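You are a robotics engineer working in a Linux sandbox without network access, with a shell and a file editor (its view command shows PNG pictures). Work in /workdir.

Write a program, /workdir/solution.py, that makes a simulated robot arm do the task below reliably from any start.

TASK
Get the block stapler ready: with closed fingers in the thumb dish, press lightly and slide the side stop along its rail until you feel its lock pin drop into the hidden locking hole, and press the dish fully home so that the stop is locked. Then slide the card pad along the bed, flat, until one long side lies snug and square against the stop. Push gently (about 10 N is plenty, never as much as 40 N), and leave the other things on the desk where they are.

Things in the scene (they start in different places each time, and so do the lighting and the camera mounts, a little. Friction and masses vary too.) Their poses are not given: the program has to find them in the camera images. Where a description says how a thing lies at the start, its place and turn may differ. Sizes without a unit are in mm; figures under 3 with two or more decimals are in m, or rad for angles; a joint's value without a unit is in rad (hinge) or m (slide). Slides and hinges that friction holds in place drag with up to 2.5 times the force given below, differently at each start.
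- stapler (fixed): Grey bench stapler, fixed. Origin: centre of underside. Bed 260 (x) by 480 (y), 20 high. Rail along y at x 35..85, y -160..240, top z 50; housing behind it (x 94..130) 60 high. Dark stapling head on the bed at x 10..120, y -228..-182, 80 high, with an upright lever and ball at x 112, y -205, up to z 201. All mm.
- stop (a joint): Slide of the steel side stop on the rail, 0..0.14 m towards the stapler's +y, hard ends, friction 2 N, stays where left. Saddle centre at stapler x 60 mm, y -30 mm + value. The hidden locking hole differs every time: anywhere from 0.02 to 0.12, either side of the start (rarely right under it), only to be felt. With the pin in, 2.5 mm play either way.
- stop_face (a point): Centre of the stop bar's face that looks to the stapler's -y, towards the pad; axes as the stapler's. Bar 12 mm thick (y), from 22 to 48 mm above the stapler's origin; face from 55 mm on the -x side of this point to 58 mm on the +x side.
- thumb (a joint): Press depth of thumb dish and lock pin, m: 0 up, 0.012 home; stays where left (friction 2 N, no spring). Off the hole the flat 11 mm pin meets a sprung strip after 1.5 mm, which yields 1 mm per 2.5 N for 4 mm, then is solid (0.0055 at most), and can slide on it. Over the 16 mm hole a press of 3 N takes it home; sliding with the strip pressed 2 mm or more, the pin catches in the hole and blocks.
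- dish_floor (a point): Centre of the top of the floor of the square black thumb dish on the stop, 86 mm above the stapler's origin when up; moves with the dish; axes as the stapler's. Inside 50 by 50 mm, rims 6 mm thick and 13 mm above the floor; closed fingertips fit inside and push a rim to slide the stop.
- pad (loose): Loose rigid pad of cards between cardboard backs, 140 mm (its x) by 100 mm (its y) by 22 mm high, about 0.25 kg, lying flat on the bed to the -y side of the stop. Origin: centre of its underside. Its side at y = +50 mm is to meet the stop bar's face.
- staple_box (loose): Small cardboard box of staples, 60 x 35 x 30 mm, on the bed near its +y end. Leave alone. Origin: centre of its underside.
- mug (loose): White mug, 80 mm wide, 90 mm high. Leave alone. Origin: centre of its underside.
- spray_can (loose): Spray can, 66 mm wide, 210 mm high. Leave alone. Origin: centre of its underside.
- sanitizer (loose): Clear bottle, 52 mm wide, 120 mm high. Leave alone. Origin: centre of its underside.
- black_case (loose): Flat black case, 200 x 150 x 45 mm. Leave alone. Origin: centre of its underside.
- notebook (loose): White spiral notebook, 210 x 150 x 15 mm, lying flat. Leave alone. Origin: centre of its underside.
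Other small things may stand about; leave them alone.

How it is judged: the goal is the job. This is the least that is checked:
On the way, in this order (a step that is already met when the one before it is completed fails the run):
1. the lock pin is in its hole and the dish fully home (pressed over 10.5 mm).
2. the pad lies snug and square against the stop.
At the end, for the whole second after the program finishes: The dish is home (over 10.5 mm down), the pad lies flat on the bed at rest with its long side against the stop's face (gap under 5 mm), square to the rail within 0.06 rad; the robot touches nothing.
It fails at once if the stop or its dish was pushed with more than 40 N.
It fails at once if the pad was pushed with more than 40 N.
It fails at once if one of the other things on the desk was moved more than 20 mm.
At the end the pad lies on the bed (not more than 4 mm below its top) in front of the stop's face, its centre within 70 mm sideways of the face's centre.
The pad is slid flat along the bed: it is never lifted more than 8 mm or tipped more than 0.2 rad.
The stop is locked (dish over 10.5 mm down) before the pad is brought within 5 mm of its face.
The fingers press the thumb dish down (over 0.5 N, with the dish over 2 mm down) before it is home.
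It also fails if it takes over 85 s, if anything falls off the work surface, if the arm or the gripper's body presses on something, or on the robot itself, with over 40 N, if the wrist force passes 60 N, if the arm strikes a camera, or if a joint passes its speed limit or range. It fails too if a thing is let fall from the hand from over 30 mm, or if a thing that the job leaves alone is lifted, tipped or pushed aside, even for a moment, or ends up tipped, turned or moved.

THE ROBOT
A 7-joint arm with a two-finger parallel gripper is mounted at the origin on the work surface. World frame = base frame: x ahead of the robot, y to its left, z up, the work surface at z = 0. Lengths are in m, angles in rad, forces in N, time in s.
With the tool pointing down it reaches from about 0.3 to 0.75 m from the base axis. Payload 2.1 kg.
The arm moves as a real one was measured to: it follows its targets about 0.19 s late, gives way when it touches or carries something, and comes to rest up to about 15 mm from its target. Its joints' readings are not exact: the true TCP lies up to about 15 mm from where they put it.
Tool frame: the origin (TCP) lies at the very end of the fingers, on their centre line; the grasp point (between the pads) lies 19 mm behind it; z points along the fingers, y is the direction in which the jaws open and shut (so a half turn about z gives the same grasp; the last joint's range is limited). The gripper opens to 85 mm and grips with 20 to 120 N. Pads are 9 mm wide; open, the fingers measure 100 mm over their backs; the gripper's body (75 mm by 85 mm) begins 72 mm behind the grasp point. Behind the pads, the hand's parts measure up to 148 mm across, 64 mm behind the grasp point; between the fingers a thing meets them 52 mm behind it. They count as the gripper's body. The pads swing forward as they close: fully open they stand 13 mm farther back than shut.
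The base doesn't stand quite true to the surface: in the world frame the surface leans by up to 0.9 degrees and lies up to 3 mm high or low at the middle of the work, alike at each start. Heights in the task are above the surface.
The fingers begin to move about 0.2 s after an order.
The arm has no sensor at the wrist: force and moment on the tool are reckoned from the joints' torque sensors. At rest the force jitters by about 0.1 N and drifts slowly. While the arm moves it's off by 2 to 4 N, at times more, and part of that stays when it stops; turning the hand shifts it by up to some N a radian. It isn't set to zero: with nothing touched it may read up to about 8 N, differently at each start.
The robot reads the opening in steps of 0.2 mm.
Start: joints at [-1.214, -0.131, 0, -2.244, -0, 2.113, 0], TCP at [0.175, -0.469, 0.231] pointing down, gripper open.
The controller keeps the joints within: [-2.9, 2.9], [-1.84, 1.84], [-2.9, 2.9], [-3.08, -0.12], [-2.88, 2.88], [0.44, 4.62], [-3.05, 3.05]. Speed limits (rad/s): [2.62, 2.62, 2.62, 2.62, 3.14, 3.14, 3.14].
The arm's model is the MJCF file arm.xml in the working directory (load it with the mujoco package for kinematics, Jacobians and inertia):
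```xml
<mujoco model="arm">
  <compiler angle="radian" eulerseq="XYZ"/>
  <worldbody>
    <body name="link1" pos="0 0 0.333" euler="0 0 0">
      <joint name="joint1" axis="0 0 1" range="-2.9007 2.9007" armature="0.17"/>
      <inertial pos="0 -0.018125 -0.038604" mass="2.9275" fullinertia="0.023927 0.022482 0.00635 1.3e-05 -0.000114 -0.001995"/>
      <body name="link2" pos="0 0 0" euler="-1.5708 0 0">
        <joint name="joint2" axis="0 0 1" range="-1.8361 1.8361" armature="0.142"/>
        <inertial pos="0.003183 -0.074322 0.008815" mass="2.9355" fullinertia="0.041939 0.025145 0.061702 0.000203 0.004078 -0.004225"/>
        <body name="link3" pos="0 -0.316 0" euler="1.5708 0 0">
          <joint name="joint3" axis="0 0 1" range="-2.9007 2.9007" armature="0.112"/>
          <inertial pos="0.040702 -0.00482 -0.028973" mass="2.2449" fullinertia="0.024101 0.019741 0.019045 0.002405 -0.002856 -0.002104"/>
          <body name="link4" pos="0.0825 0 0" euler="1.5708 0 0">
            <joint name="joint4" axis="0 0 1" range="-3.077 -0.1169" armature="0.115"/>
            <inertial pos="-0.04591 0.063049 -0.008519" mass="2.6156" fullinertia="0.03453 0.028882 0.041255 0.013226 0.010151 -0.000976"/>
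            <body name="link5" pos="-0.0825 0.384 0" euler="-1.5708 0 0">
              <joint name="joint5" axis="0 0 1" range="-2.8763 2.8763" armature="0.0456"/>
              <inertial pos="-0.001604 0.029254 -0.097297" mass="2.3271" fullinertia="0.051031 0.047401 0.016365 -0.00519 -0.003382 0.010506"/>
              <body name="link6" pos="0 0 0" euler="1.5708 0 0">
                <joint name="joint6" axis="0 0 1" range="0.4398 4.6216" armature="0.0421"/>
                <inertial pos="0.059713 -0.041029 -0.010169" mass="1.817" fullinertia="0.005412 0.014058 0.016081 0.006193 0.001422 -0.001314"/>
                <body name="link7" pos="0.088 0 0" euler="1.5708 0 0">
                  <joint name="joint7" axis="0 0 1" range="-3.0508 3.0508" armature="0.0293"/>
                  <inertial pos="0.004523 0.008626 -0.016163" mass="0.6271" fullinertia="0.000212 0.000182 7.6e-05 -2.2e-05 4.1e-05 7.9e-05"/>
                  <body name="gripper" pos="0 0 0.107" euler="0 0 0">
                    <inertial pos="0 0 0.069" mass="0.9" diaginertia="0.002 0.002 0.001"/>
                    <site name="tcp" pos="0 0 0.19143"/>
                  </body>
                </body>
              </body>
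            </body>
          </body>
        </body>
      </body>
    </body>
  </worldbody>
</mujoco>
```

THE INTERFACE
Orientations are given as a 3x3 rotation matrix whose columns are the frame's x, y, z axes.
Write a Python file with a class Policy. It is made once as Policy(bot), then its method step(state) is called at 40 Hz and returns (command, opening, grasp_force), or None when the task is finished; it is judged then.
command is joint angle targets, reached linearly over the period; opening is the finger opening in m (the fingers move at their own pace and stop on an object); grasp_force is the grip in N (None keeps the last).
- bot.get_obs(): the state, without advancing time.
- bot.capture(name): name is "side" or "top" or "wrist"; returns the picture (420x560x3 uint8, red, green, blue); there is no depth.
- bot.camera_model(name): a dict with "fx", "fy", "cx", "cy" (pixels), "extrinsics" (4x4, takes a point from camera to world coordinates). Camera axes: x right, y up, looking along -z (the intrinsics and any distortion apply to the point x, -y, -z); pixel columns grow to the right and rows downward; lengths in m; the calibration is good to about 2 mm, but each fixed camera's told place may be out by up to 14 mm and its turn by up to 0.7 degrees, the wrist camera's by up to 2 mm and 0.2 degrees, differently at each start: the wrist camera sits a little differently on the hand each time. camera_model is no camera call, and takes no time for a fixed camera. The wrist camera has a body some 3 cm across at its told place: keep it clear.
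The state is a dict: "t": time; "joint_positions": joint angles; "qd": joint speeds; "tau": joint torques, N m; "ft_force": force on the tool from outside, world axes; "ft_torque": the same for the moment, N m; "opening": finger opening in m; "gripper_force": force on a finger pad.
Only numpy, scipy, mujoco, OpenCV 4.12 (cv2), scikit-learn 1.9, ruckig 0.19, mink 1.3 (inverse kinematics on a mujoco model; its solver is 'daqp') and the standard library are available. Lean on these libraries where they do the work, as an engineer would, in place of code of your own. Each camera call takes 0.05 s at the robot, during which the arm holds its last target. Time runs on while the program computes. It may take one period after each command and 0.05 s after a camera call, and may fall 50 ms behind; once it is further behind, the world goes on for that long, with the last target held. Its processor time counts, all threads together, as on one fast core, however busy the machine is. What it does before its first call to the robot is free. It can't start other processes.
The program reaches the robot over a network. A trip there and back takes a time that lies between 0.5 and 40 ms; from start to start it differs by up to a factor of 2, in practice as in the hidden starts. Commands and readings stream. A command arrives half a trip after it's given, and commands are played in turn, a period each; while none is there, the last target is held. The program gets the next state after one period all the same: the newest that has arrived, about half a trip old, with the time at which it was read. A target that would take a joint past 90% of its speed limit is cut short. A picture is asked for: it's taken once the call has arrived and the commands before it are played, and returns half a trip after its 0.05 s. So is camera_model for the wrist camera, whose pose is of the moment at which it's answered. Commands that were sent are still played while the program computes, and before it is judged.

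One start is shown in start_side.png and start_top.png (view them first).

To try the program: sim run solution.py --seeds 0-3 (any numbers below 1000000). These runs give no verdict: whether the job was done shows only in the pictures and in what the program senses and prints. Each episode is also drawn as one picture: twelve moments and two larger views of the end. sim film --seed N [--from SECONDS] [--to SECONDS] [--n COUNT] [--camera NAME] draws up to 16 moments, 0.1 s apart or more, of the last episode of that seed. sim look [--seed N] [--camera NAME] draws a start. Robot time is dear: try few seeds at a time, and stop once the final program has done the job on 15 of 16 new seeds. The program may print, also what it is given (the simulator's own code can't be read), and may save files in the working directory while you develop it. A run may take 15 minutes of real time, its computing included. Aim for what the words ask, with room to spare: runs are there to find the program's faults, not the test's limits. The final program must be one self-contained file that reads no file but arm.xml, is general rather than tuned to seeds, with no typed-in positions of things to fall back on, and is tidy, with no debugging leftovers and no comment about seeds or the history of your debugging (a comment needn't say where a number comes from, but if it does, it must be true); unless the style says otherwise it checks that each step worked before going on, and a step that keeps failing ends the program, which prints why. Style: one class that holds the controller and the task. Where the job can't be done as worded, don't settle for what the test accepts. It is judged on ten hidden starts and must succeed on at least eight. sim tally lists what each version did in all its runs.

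View /workdir/start_side.png

View /workdir/start_top.png

```bash
cd /workdir; ls -la; sim --help; sim run --help; sim look --help; sim film --help; nproc
```

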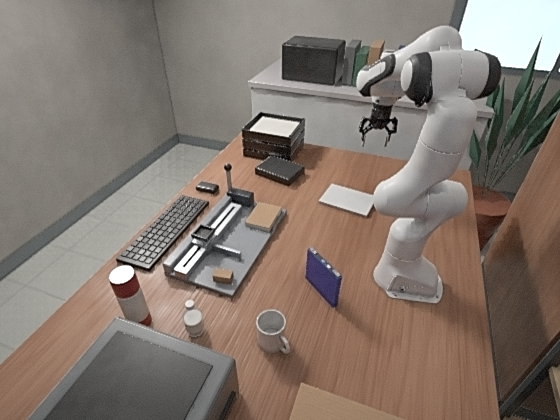

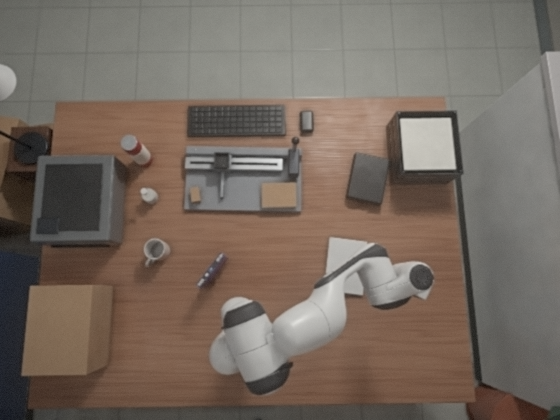

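```text
total 640
drwxr-xr-x  3 agent agent   4096 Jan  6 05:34 .
drwxr-xr-x 23 root  root    4096 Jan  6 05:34 ..
-rw-r--r--  1 agent agent   2519 Jan  1  1970 arm.xml
drwxr-xr-x  2 agent agent   4096 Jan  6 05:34 pics
-rw-r--r--  1 agent agent 353706 Jan  1  1970 start_side.png
-rw-r--r--  1 agent agent 281026 Jan  1  1970 start_top.png
usage: sim [-h] {run,look,film,tally} ...

positional arguments:
  {run,look,film,tally}

options:
  -h, --help            show this help message and exit
usage: sim run [-h] [--seeds SEEDS] [--film] program

positional arguments:
  program

options:
  -h, --help     show this help message and exit
  --seeds SEEDS
  --film
usage: sim look [-h] [--seed SEED] [--camera CAMERA]

options:
  -h, --help       show this help message and exit
  --seed SEED
  --camera CAMERA
usage: sim film [-h] [--seed SEED] [--from START] [--to STOP] [--n N]
                [--camera CAMERA]

options:
  -h, --help       show this help message and exit
  --seed SEED
  --from START
  --to STOP
  --n N
  --camera CAMERA
4
```

```bash
cd /workdir; for s in 1 2 3 4 5 6; do sim look --seed $s --camera top; done; sim look --seed 1 --camera wrist; ls pics; python -c "import matplotlib, PIL; print('ok')"
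```

```text
picture: /workdir/pics/look_1.png
picture: /workdir/pics/look_2.png
picture: /workdir/pics/look_3.png
picture: /workdir/pics/look_4.png
picture: /workdir/pics/look_5.png
picture: /workdir/pics/look_6.png
picture: /workdir/pics/look_7.png
look_1.png
look_2.png
look_3.png
look_4.png
look_5.png
look_6.png
look_7.png
Traceback (most recent call last):
  File "<string>", line 1, in <module>
    import matplotlib, PIL; print('ok')
    ^^^^^^^^^^^^^^^^^^^^^^
ModuleNotFoundError: No module named 'matplotlib'
```

```bash
cd /workdir; python -c "
import cv2,numpy as np
ims=[cv2.imread(f'pics/look_{i}.png') for i in range(1,8)]
print([i.shape for i in ims])
c=[cv2.resize(i[80:300,110:400],None,fx=2,fy=2,interpolation=cv2.INTER_CUBIC) for i in ims[:6]]
cv2.imwrite('m.png',np.vstack([np.hstack(c[:3]),np.hstack(c[3:])]))"
```

View /workdir/m.png

View /workdir/pics/look_7.png

```text
[(420, 560, 3), (420, 560, 3), (420, 560, 3), (420, 560, 3), (420, 560, 3), (420, 560, 3), (420, 560, 3)]
```

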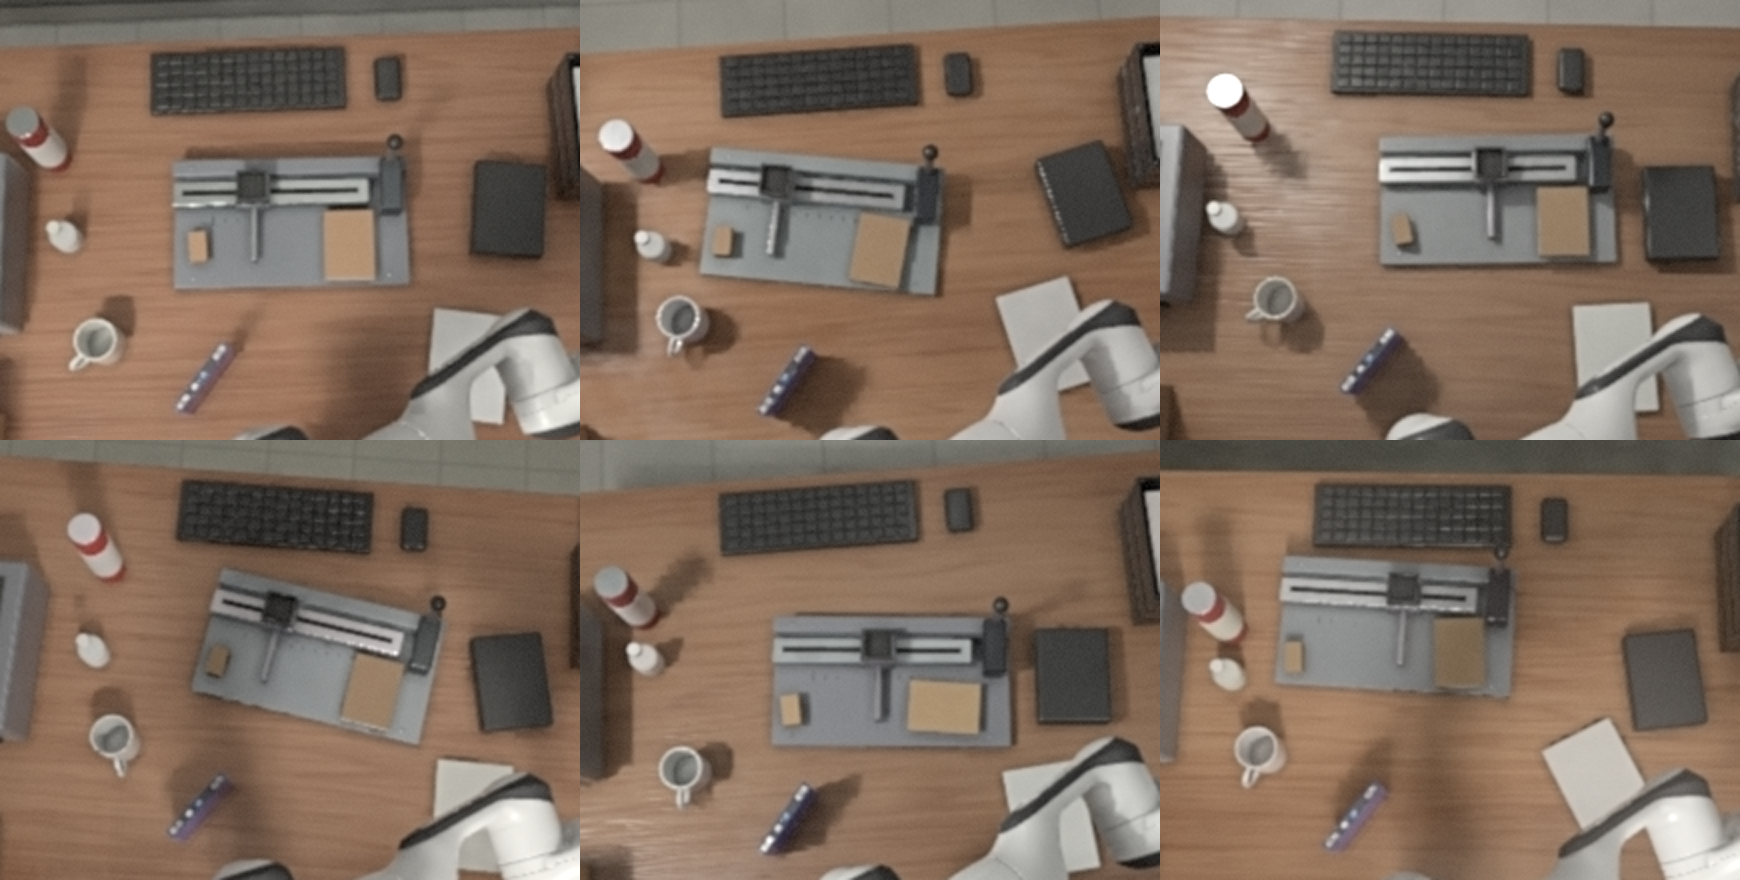

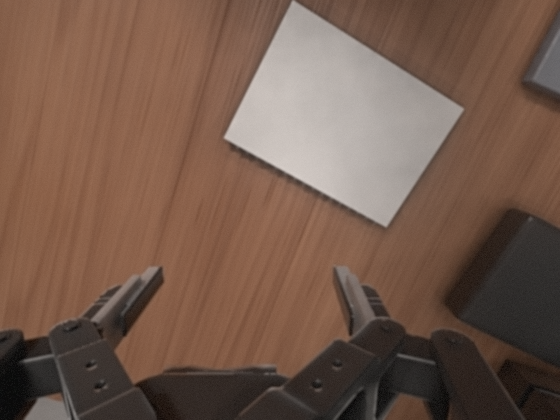

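```bash
cd /workdir; for s in $(seq 7 36); do sim look --seed $s --camera top >/dev/null; done; python -c "
import cv2,numpy as np
ims=[cv2.imread(f'pics/look_{i}.png') for i in range(8,38)]
c=[cv2.resize(i[110:260,160:360],None,fx=1.6,fy=1.6,interpolation=cv2.INTER_CUBIC) for i in ims]
cv2.imwrite('m.png',np.vstack([np.hstack(c[i*6:i*6+6]) for i in range(5)]))"; sim tally
```

View /workdir/m.png

```text
no runs yet
```

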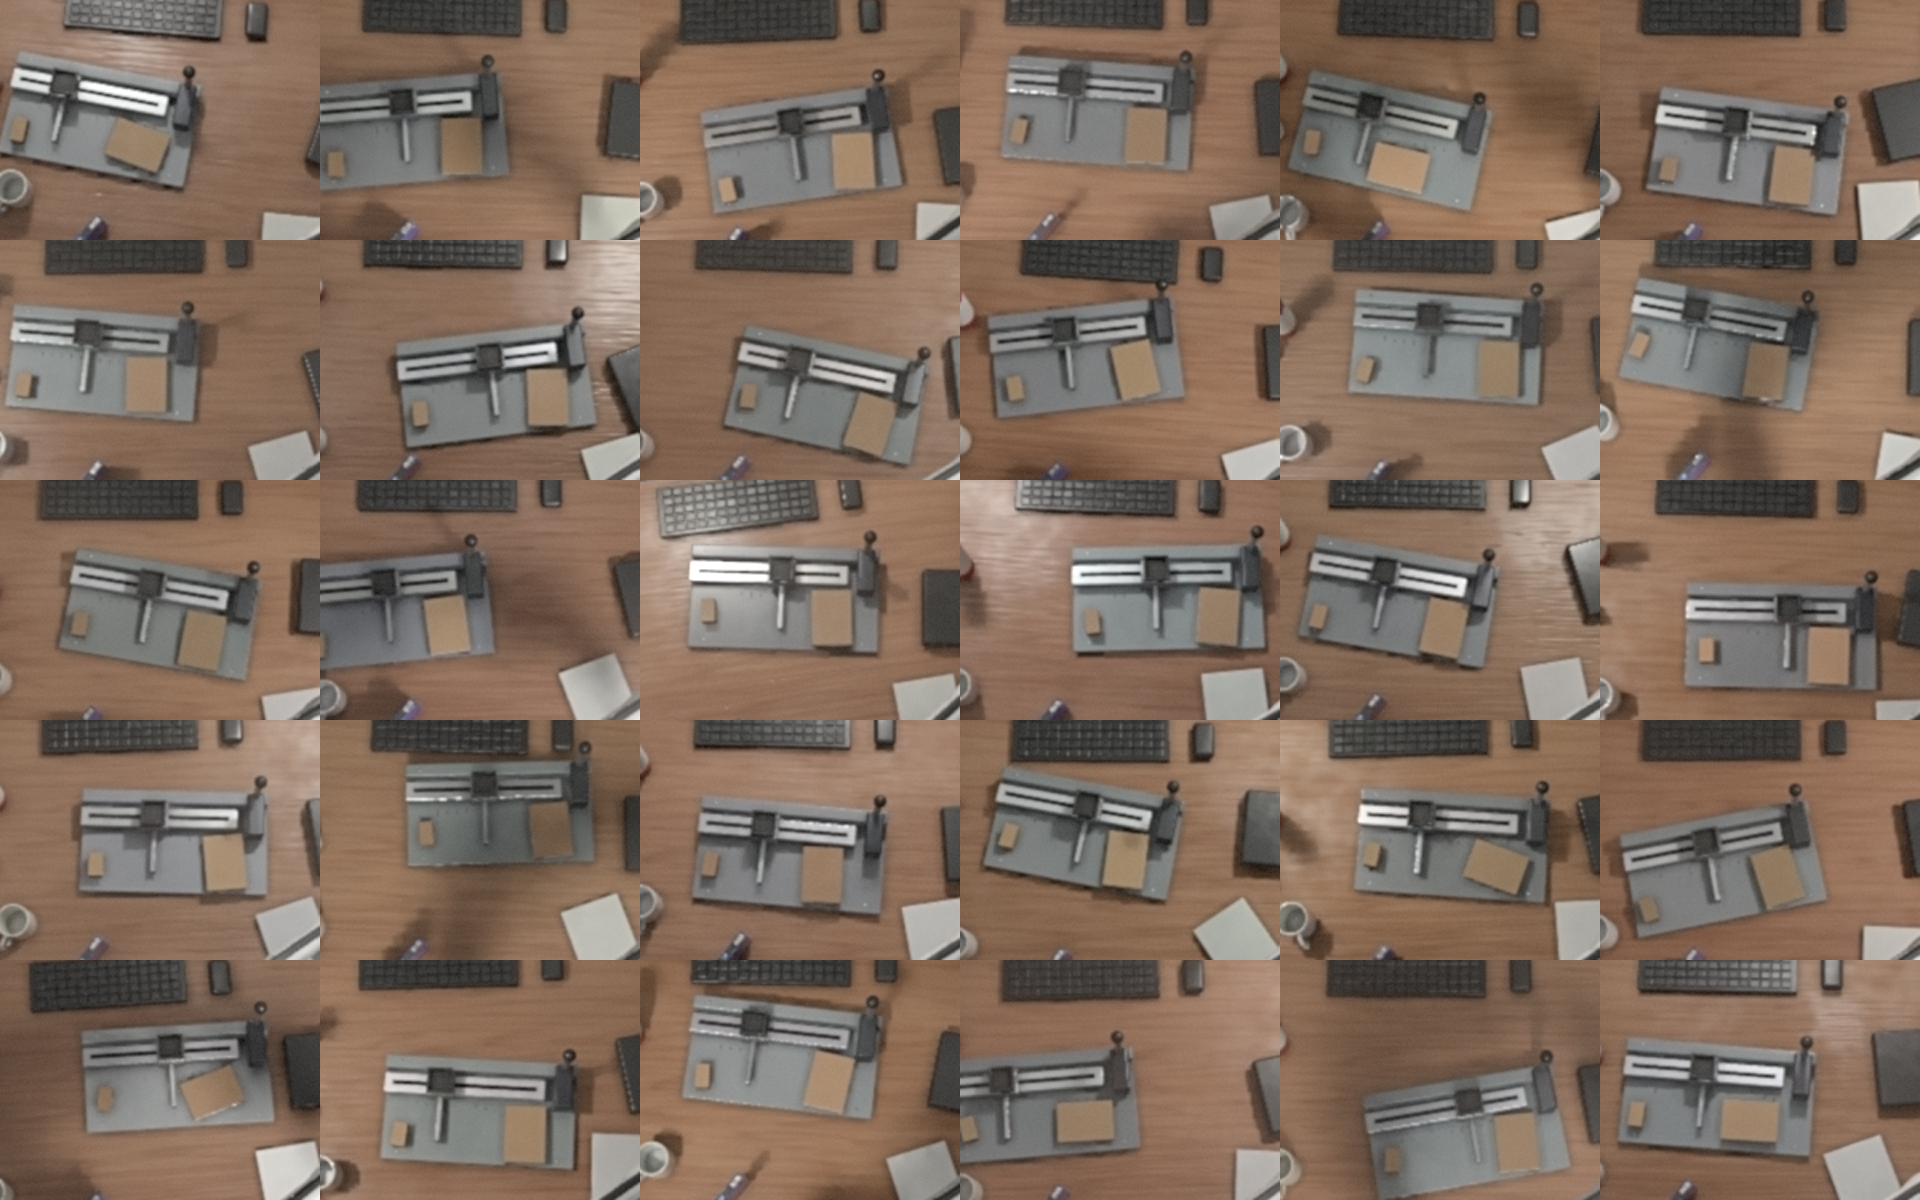

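```bash
cd /workdir; mkdir -p d; cat > probe.py <<'E'
import numpy as np, mujoco, cv2, pickle, time
from scipy.spatial.transform import Rotation as Ro
class Policy:
    def __init__(s,bot):
        s.m=mujoco.MjModel.from_xml_path('arm.xml'); s.d=mujoco.MjData(s.m); s.bot=bot; s.g=s.run(); s.log=[]; s.shots=[]; s.op=0.085
    def fk(s,q):
        s.d.qpos[:]=q; mujoco.mj_kinematics(s.m,s.d); mujoco.mj_comPos(s.m,s.d)
        return s.d.site_xpos[0].copy(), s.d.site_xmat[0].reshape(3,3).copy()
    def ik(s,p,R,q):
        q=q.copy()
        for i in range(6):
            a,B=s.fk(q); J=np.zeros((6,7)); mujoco.mj_jacSite(s.m,s.d,J[:3],J[3:],0)
            e=np.r_[p-a,Ro.from_matrix(R@B.T).as_rotvec()]
            P=np.linalg.pinv(J); n=np.zeros(7); n[2]=-0.02*q[2]
            q+=P@e+(np.eye(7)-P@J)@n
        return q
    def move(s,p,yaw,T):
        p0,y0=s.p.copy(),s.yaw; n=int(T*40)
        for i in range(1,n+1):
            u=i/n; u=u**3*(10-15*u+6*u*u)
            s.p=p0+(np.array(p)-p0)*u; s.yaw=y0+(yaw-y0)*u
            s.q=s.ik(s.p,Ro.from_euler('z',s.yaw).as_matrix()@np.diag([1,-1,-1.]),s.q); yield
        for i in range(24): yield
    def shot(s,n):
        im=s.bot.capture(n); c=s.bot.camera_model(n); q=np.array(s.bot.get_obs()['joint_positions'])
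        s.shots.append((n,im,c,q,s.fk(q)))
        if n=='wrist':
            T=np.eye(4); T[:3,3],T[:3,:3]=s.fk(q); print(np.round(np.linalg.inv(T)@np.array(c['extrinsics']),4)[:3].tolist(), 'err',np.round((T[:3,3]-s.p)*1e3,1), np.round(s.st['ft_force'],2))
    def run(s):
        s.q=np.array(s.st['joint_positions']); s.p,R=s.fk(s.q); s.yaw=np.arctan2(R[1,0],R[0,0]); print(s.p,R,s.yaw)
        for n in ('top','side','wrist'): s.shot(n); print({k:np.round(v,4).tolist() if not isinstance(v,str) else v for k,v in s.shots[-1][2].items()})
        s.op=0
        yield from s.move([0.40,-0.25,0.33],-0.6,1.5)
        yield from s.move([0.58,0,0.30],0,1.5); s.shot('wrist'); s.shot('top'); s.shot('side')
        yield from s.move([0.58,0.06,0.18],0,1.2); s.shot('wrist')
        yield from s.move([0.48,0.0,0.2],-1.57,2); s.shot('wrist')
        yield from s.move([0.45,0.0,0.28],1.57,3); s.shot('wrist')
        pickle.dump((s.log,s.shots),open('d/probe.pk','wb'))
    def step(s,st):
        s.st=st
        try: next(s.g)
        except StopIteration: return None
        s.log.append((st,s.q.copy(),s.p.copy()))
        return s.q,s.op,40
E
sim run probe.py --seeds 5; python -c "
import pickle,cv2,numpy as np
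l,s=pickle.load(open('d/probe.pk','rb'))
w=[cv2.resize(x[1][:,:,::-1],None,fx=1.6,fy=1.6,interpolation=cv2.INTER_CUBIC) for x in s if x[0]=='wrist'][1:]
cv2.imwrite('m.png',np.vstack([np.hstack(w[:2]),np.hstack(w[2:])]))"
```

View /workdir/m.png

```text
seed 5: ran (14.31 s)
  peaks (forces smoothed over 0.04 s; joint_speed as a share of its limit): {'wrist_N': 1.59, 'joint_speed': 0.61}
  printed:
    [ 0.17473547 -0.46873386  0.23189524] [[ 3.49313663e-01 -9.37005755e-01  4.23681544e-04]
     [-9.37005121e-01 -3.49313920e-01 -1.09005279e-03]
     [ 1.16938360e-03 -1.62214442e-05 -9.99999316e-01]] -1.2139575469559267
    {'fx': 416.4126, 'fy': 416.4126, 'cx': 270.6865, 'cy': 210.5876, 'extrinsics': [[-0.0875, 0.9774, -0.1922, 0.1185], [-0.9962, -0.0866, 0.0132, -0.0673], [-0.0037, 0.1926, 0.9813, 1.667], [0.0, 0.0, 0.0, 1.0]]}
    {'fx': 352.5952, 'fy': 352.5952, 'cx': 279.466, 'cy': 213.2664, 'extrinsics': [[-0.9445, 0.1883, -0.2693, 0.0713], [-0.3281, -0.5854, 0.7414, 0.9155], [-0.018, 0.7886, 0.6147, 0.9279], [0.0, 0.0, 0.0, 1.0]]}
    [[0.0011, -0.9635, -0.2678, -0.0766], [-1.0, -0.0013, 0.0003, -0.0151], [-0.0006, 0.2678, -0.9635, -0.1719]] err [-0. -0. -0.] [-0.31 -1.28 -0.47]
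    {'fx': 341.4116, 'fy': 341.4116, 'cx': 281.242, 'cy': 210.8088, 'extrinsics': [[0.9374, -0.3352, -0.0942, 0.162], [0.3482, 0.9029, 0.2519, -0.3915], [0.0006, -0.269, 0.9631, 0.4037], [0.0, 0.0, 0.0, 1.0]]}
    [[0.0012, -0.9635, -0.2678, -0.0766], [-1.0, -0.0013, 0.0002, -0.0151], [-0.0006, 0.2678, -0.9635, -0.1719]] err [-3.8  3.7 -2.5] [-1.49 -4.23 -0.01]
    [[0.0012, -0.9635, -0.2678, -0.0766], [-1.0, -0.0013, 0.0002, -0.0151], [-0.0006, 0.2678, -0.9635, -0.1718]] err [-1.7  1.2 -0.2] [-0.02 -3.08  0.03]
    [[0.0012, -0.9635, -0.2678, -0.0766], [-1.0, -0.0013, 0.0003, -0.0151], [-0.0006, 0.2678, -0.9635, -0.1718]] err [ 1.1  2.6 -2.5] [ 2.08 -1.65  0.02]
    [[0.0012, -0.9635, -0.2678, -0.0766], [-1.0, -0.0013, 0.0002, -0.0151], [-0.0006, 0.2678, -0.9635, -0.1719]] err [ 2.9  4.1 -7.1] [ 0.4  -4.99 -1.03]
seed 5 drawn, picture: /workdir/pics/film_1_5.png
1 run
```

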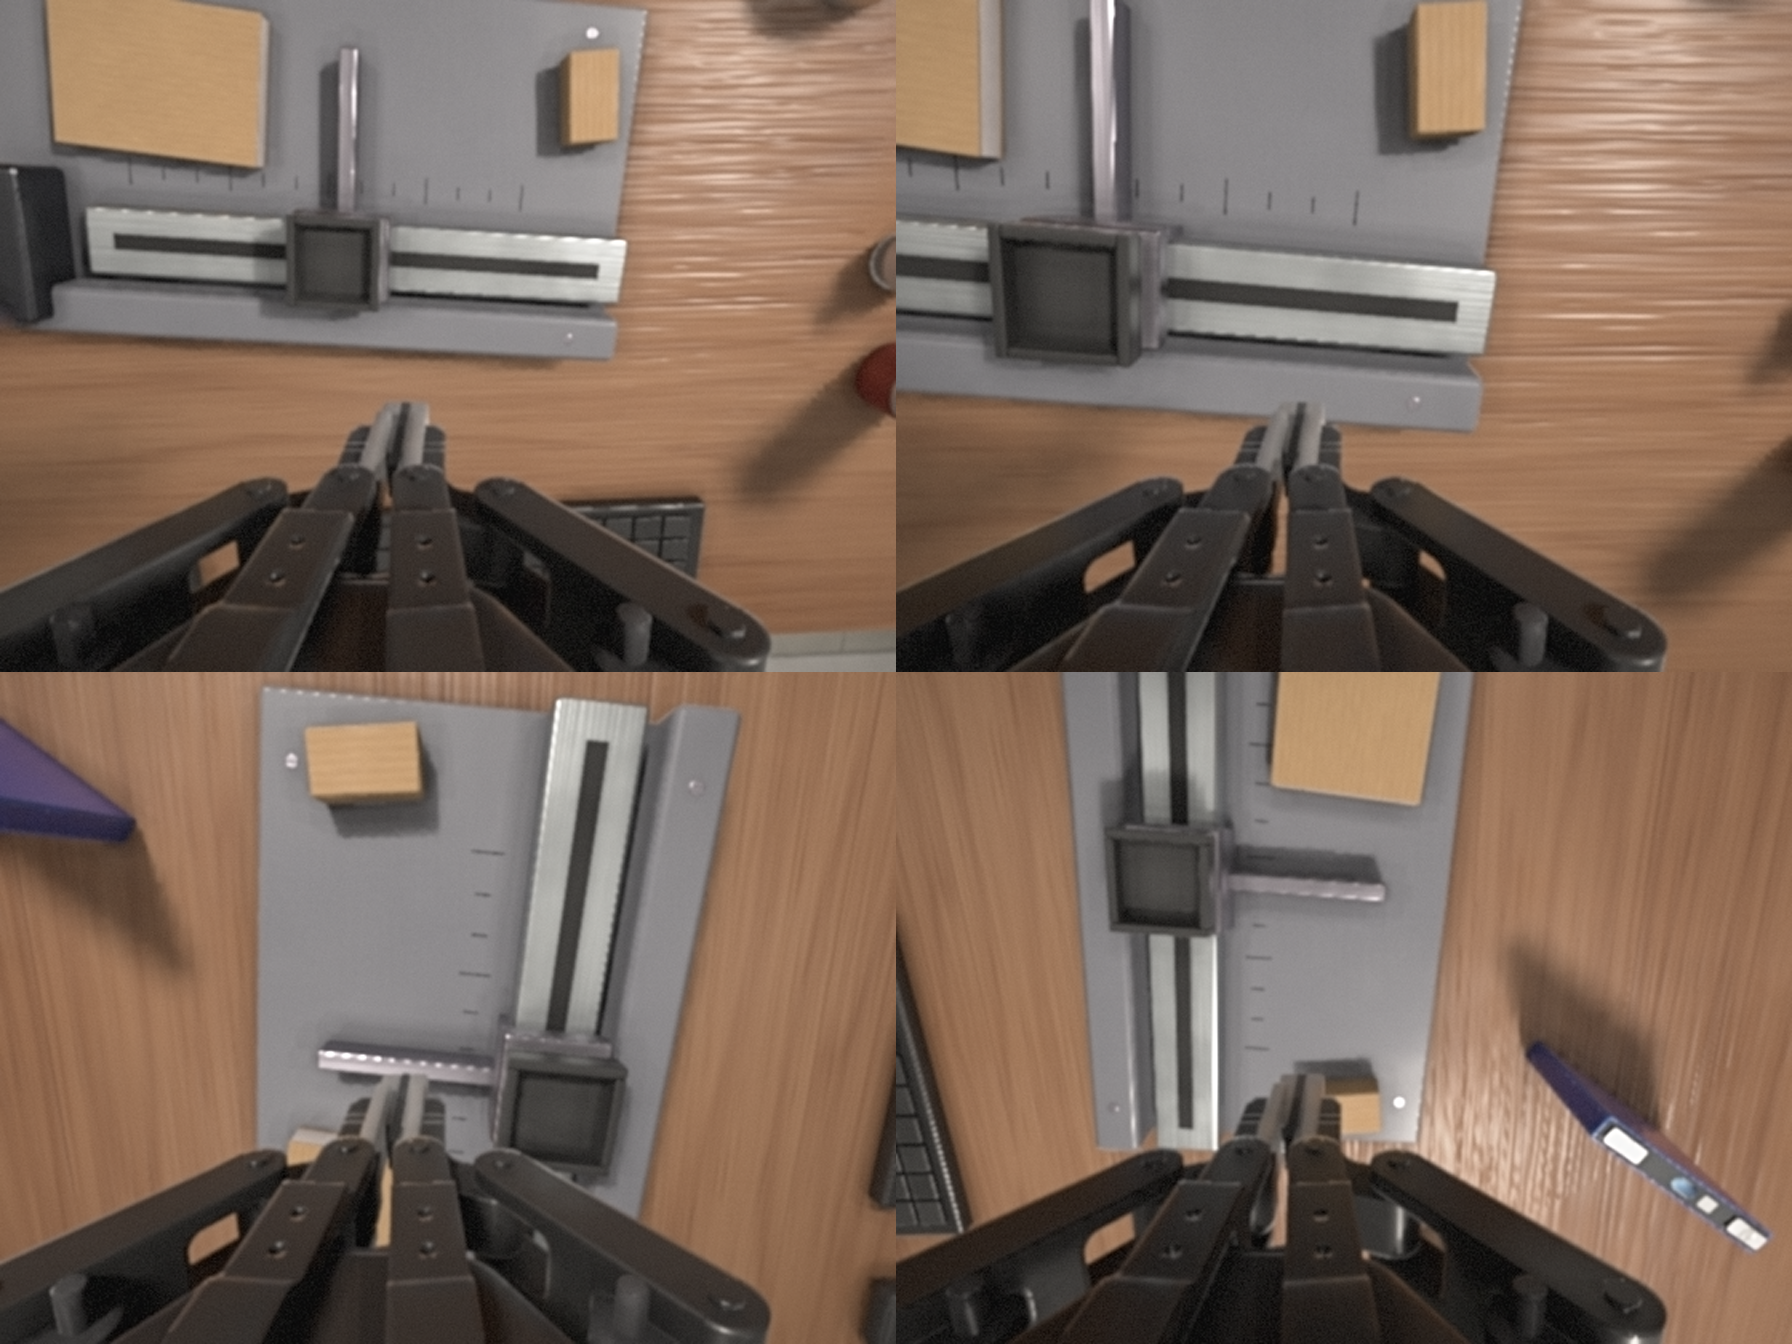

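```bash
cd /workdir; cat > plot.py <<'E'
import cv2,numpy as np
def plot(t,rows,fn='p.png',W=1700,H=210):
    out=[]; cols=[(0,0,220),(0,150,0),(220,0,0),(0,0,0),(200,0,200)]
    for name,Y in rows:
        Y=np.array(Y,float).reshape(len(t),-1); im=np.full((H,W,3),255,np.uint8)
        lo,hi=np.nanmin(Y),np.nanmax(Y); hi+=1e-6
        X=lambda v:60+(v-t[0])/(t[-1]-t[0])*(W-70); Yp=lambda v:H-15-(v-lo)/(hi-lo)*(H-30)
        st=10**np.floor(np.log10((hi-lo)/2)); st*= 5 if (hi-lo)/st>15 else 2 if (hi-lo)/st>8 else 1
        for v in np.arange(np.ceil(lo/st)*st,hi,st):
            cv2.line(im,(60,int(Yp(v))),(W,int(Yp(v))),(220,)*3); cv2.putText(im,'%.4g'%round(v,6),(2,int(Yp(v))+4),0,.4,(0,0,0))
        for v in np.arange(np.ceil(t[0]),t[-1],1 if t[-1]-t[0]<45 else 2):
            cv2.line(im,(int(X(v)),0),(int(X(v)),H),(220,)*3); cv2.putText(im,'%d'%v,(int(X(v)),H-2),0,.4,(0,0,0))
        for k in range(Y.shape[1]): cv2.polylines(im,[np.c_[X(t),Yp(Y[:,k])].astype(np.int32)],False,cols[k%5],1,cv2.LINE_AA)
        cv2.putText(im,name,(70,14),0,.5,(0,0,0)); out.append(im)
    cv2.imwrite(fn,np.vstack(out))
E
cat > m1.py <<'E'
import pickle,cv2,numpy as np
from scipy.optimize import least_squares
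from scipy.spatial.transform import Rotation as Ro
from plot import plot
l,s=pickle.load(open('d/probe.pk','rb'))
t=np.array([x[0]['t'] for x in l])
plot(t,[('F',[x[0]['ft_force'] for x in l]),('M',[x[0]['ft_torque'] for x in l]),('qerr',[(np.array(x[0]['joint_positions'])-x[1])[[0,1,3,5,6]].clip(-.02,.02) for x in l]),('op',[x[0]['opening'] for x in l])])
w=[x for x in s if x[0]=='wrist'][1:]
def proj(c,P):
    E=np.array(c['extrinsics']); p=(P-E[:3,3])@E[:3,:3]
    return np.stack([c['cx']+c['fx']*p[...,0]/-p[...,2],c['cy']+c['fy']*p[...,1]/p[...,2]],-1)
pk={0:[((35,-160,50),(87,208)),((85,-160,50),(89,274)),((35,240,50),(627,240)),((85,240,50),(618,302)),((-130,240,20),(647,10)),((130,240,60),(612,359))],
2:[((35,240,50),(556,699-672)),((85,240,50),(647,705-672)),((-130,240,20),(262,687-672)),((130,240,60),(740,711-672)),((94,240,60),(680,706-672))]}
out=[]
for k in (0,):
    P=np.array([a for a,b in pk[k]])/1e3; U=(np.array([b for a,b in pk[k]])+.5)/1.6-.5
    f=lambda x,P:proj(w[k][2],Ro.from_rotvec(x[3:]).apply(P)+x[:3])
    r=least_squares(lambda x:np.r_[(f(x,P)-U).ravel(),x[3:5]/.02],[.5,0,0,0,0,0]); print(r.x,r.fun.round(1))
for k,z in [(0,50),(1,99),(1,48),(2,48),(3,48),(3,99)]:
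    xs,ys=np.meshgrid(np.arange(-140,140,.5),np.arange(-200,250,.5),indexing='ij')
    P=np.stack([xs,ys,0*xs+z],-1)/1e3
    uv=proj(w[k][2],Ro.from_rotvec(r.x[3:]).apply(P.reshape(-1,3))+r.x[:3]).reshape(*xs.shape,2).astype(np.float32)
    im=cv2.remap(w[k][1][:,:,::-1].copy(),uv,None,cv2.INTER_CUBIC)
    for x in range(-120,140,20):
        cv2.putText(im,str(x),(0,(x+140)*2+4),0,.4,(0,255,255))
        for y in range(-180,250,20): cv2.circle(im,((y+200)*2,(x+140)*2),1,(0,255,0),-1)
    for y in range(-180,250,20): cv2.putText(im,str(y),((y+200)*2-10,12),0,.35,(0,255,255))
    out.append(im)
cv2.imwrite('m.png',np.vstack([np.hstack(out[i:i+2]) for i in (0,2,4)]))
E
python m1.py
```

View /workdir/m.png

View /workdir/p.png

```text
[ 0.48804229 -0.07818056  0.00531895 -0.02841676  0.00175496 -0.08173946] [-1.5 -1.2  2.1  0.5 -0.2 -0.5 -0.5  0.6 -0.7 -0.4  0.8  1.2 -1.4  0.1]
```

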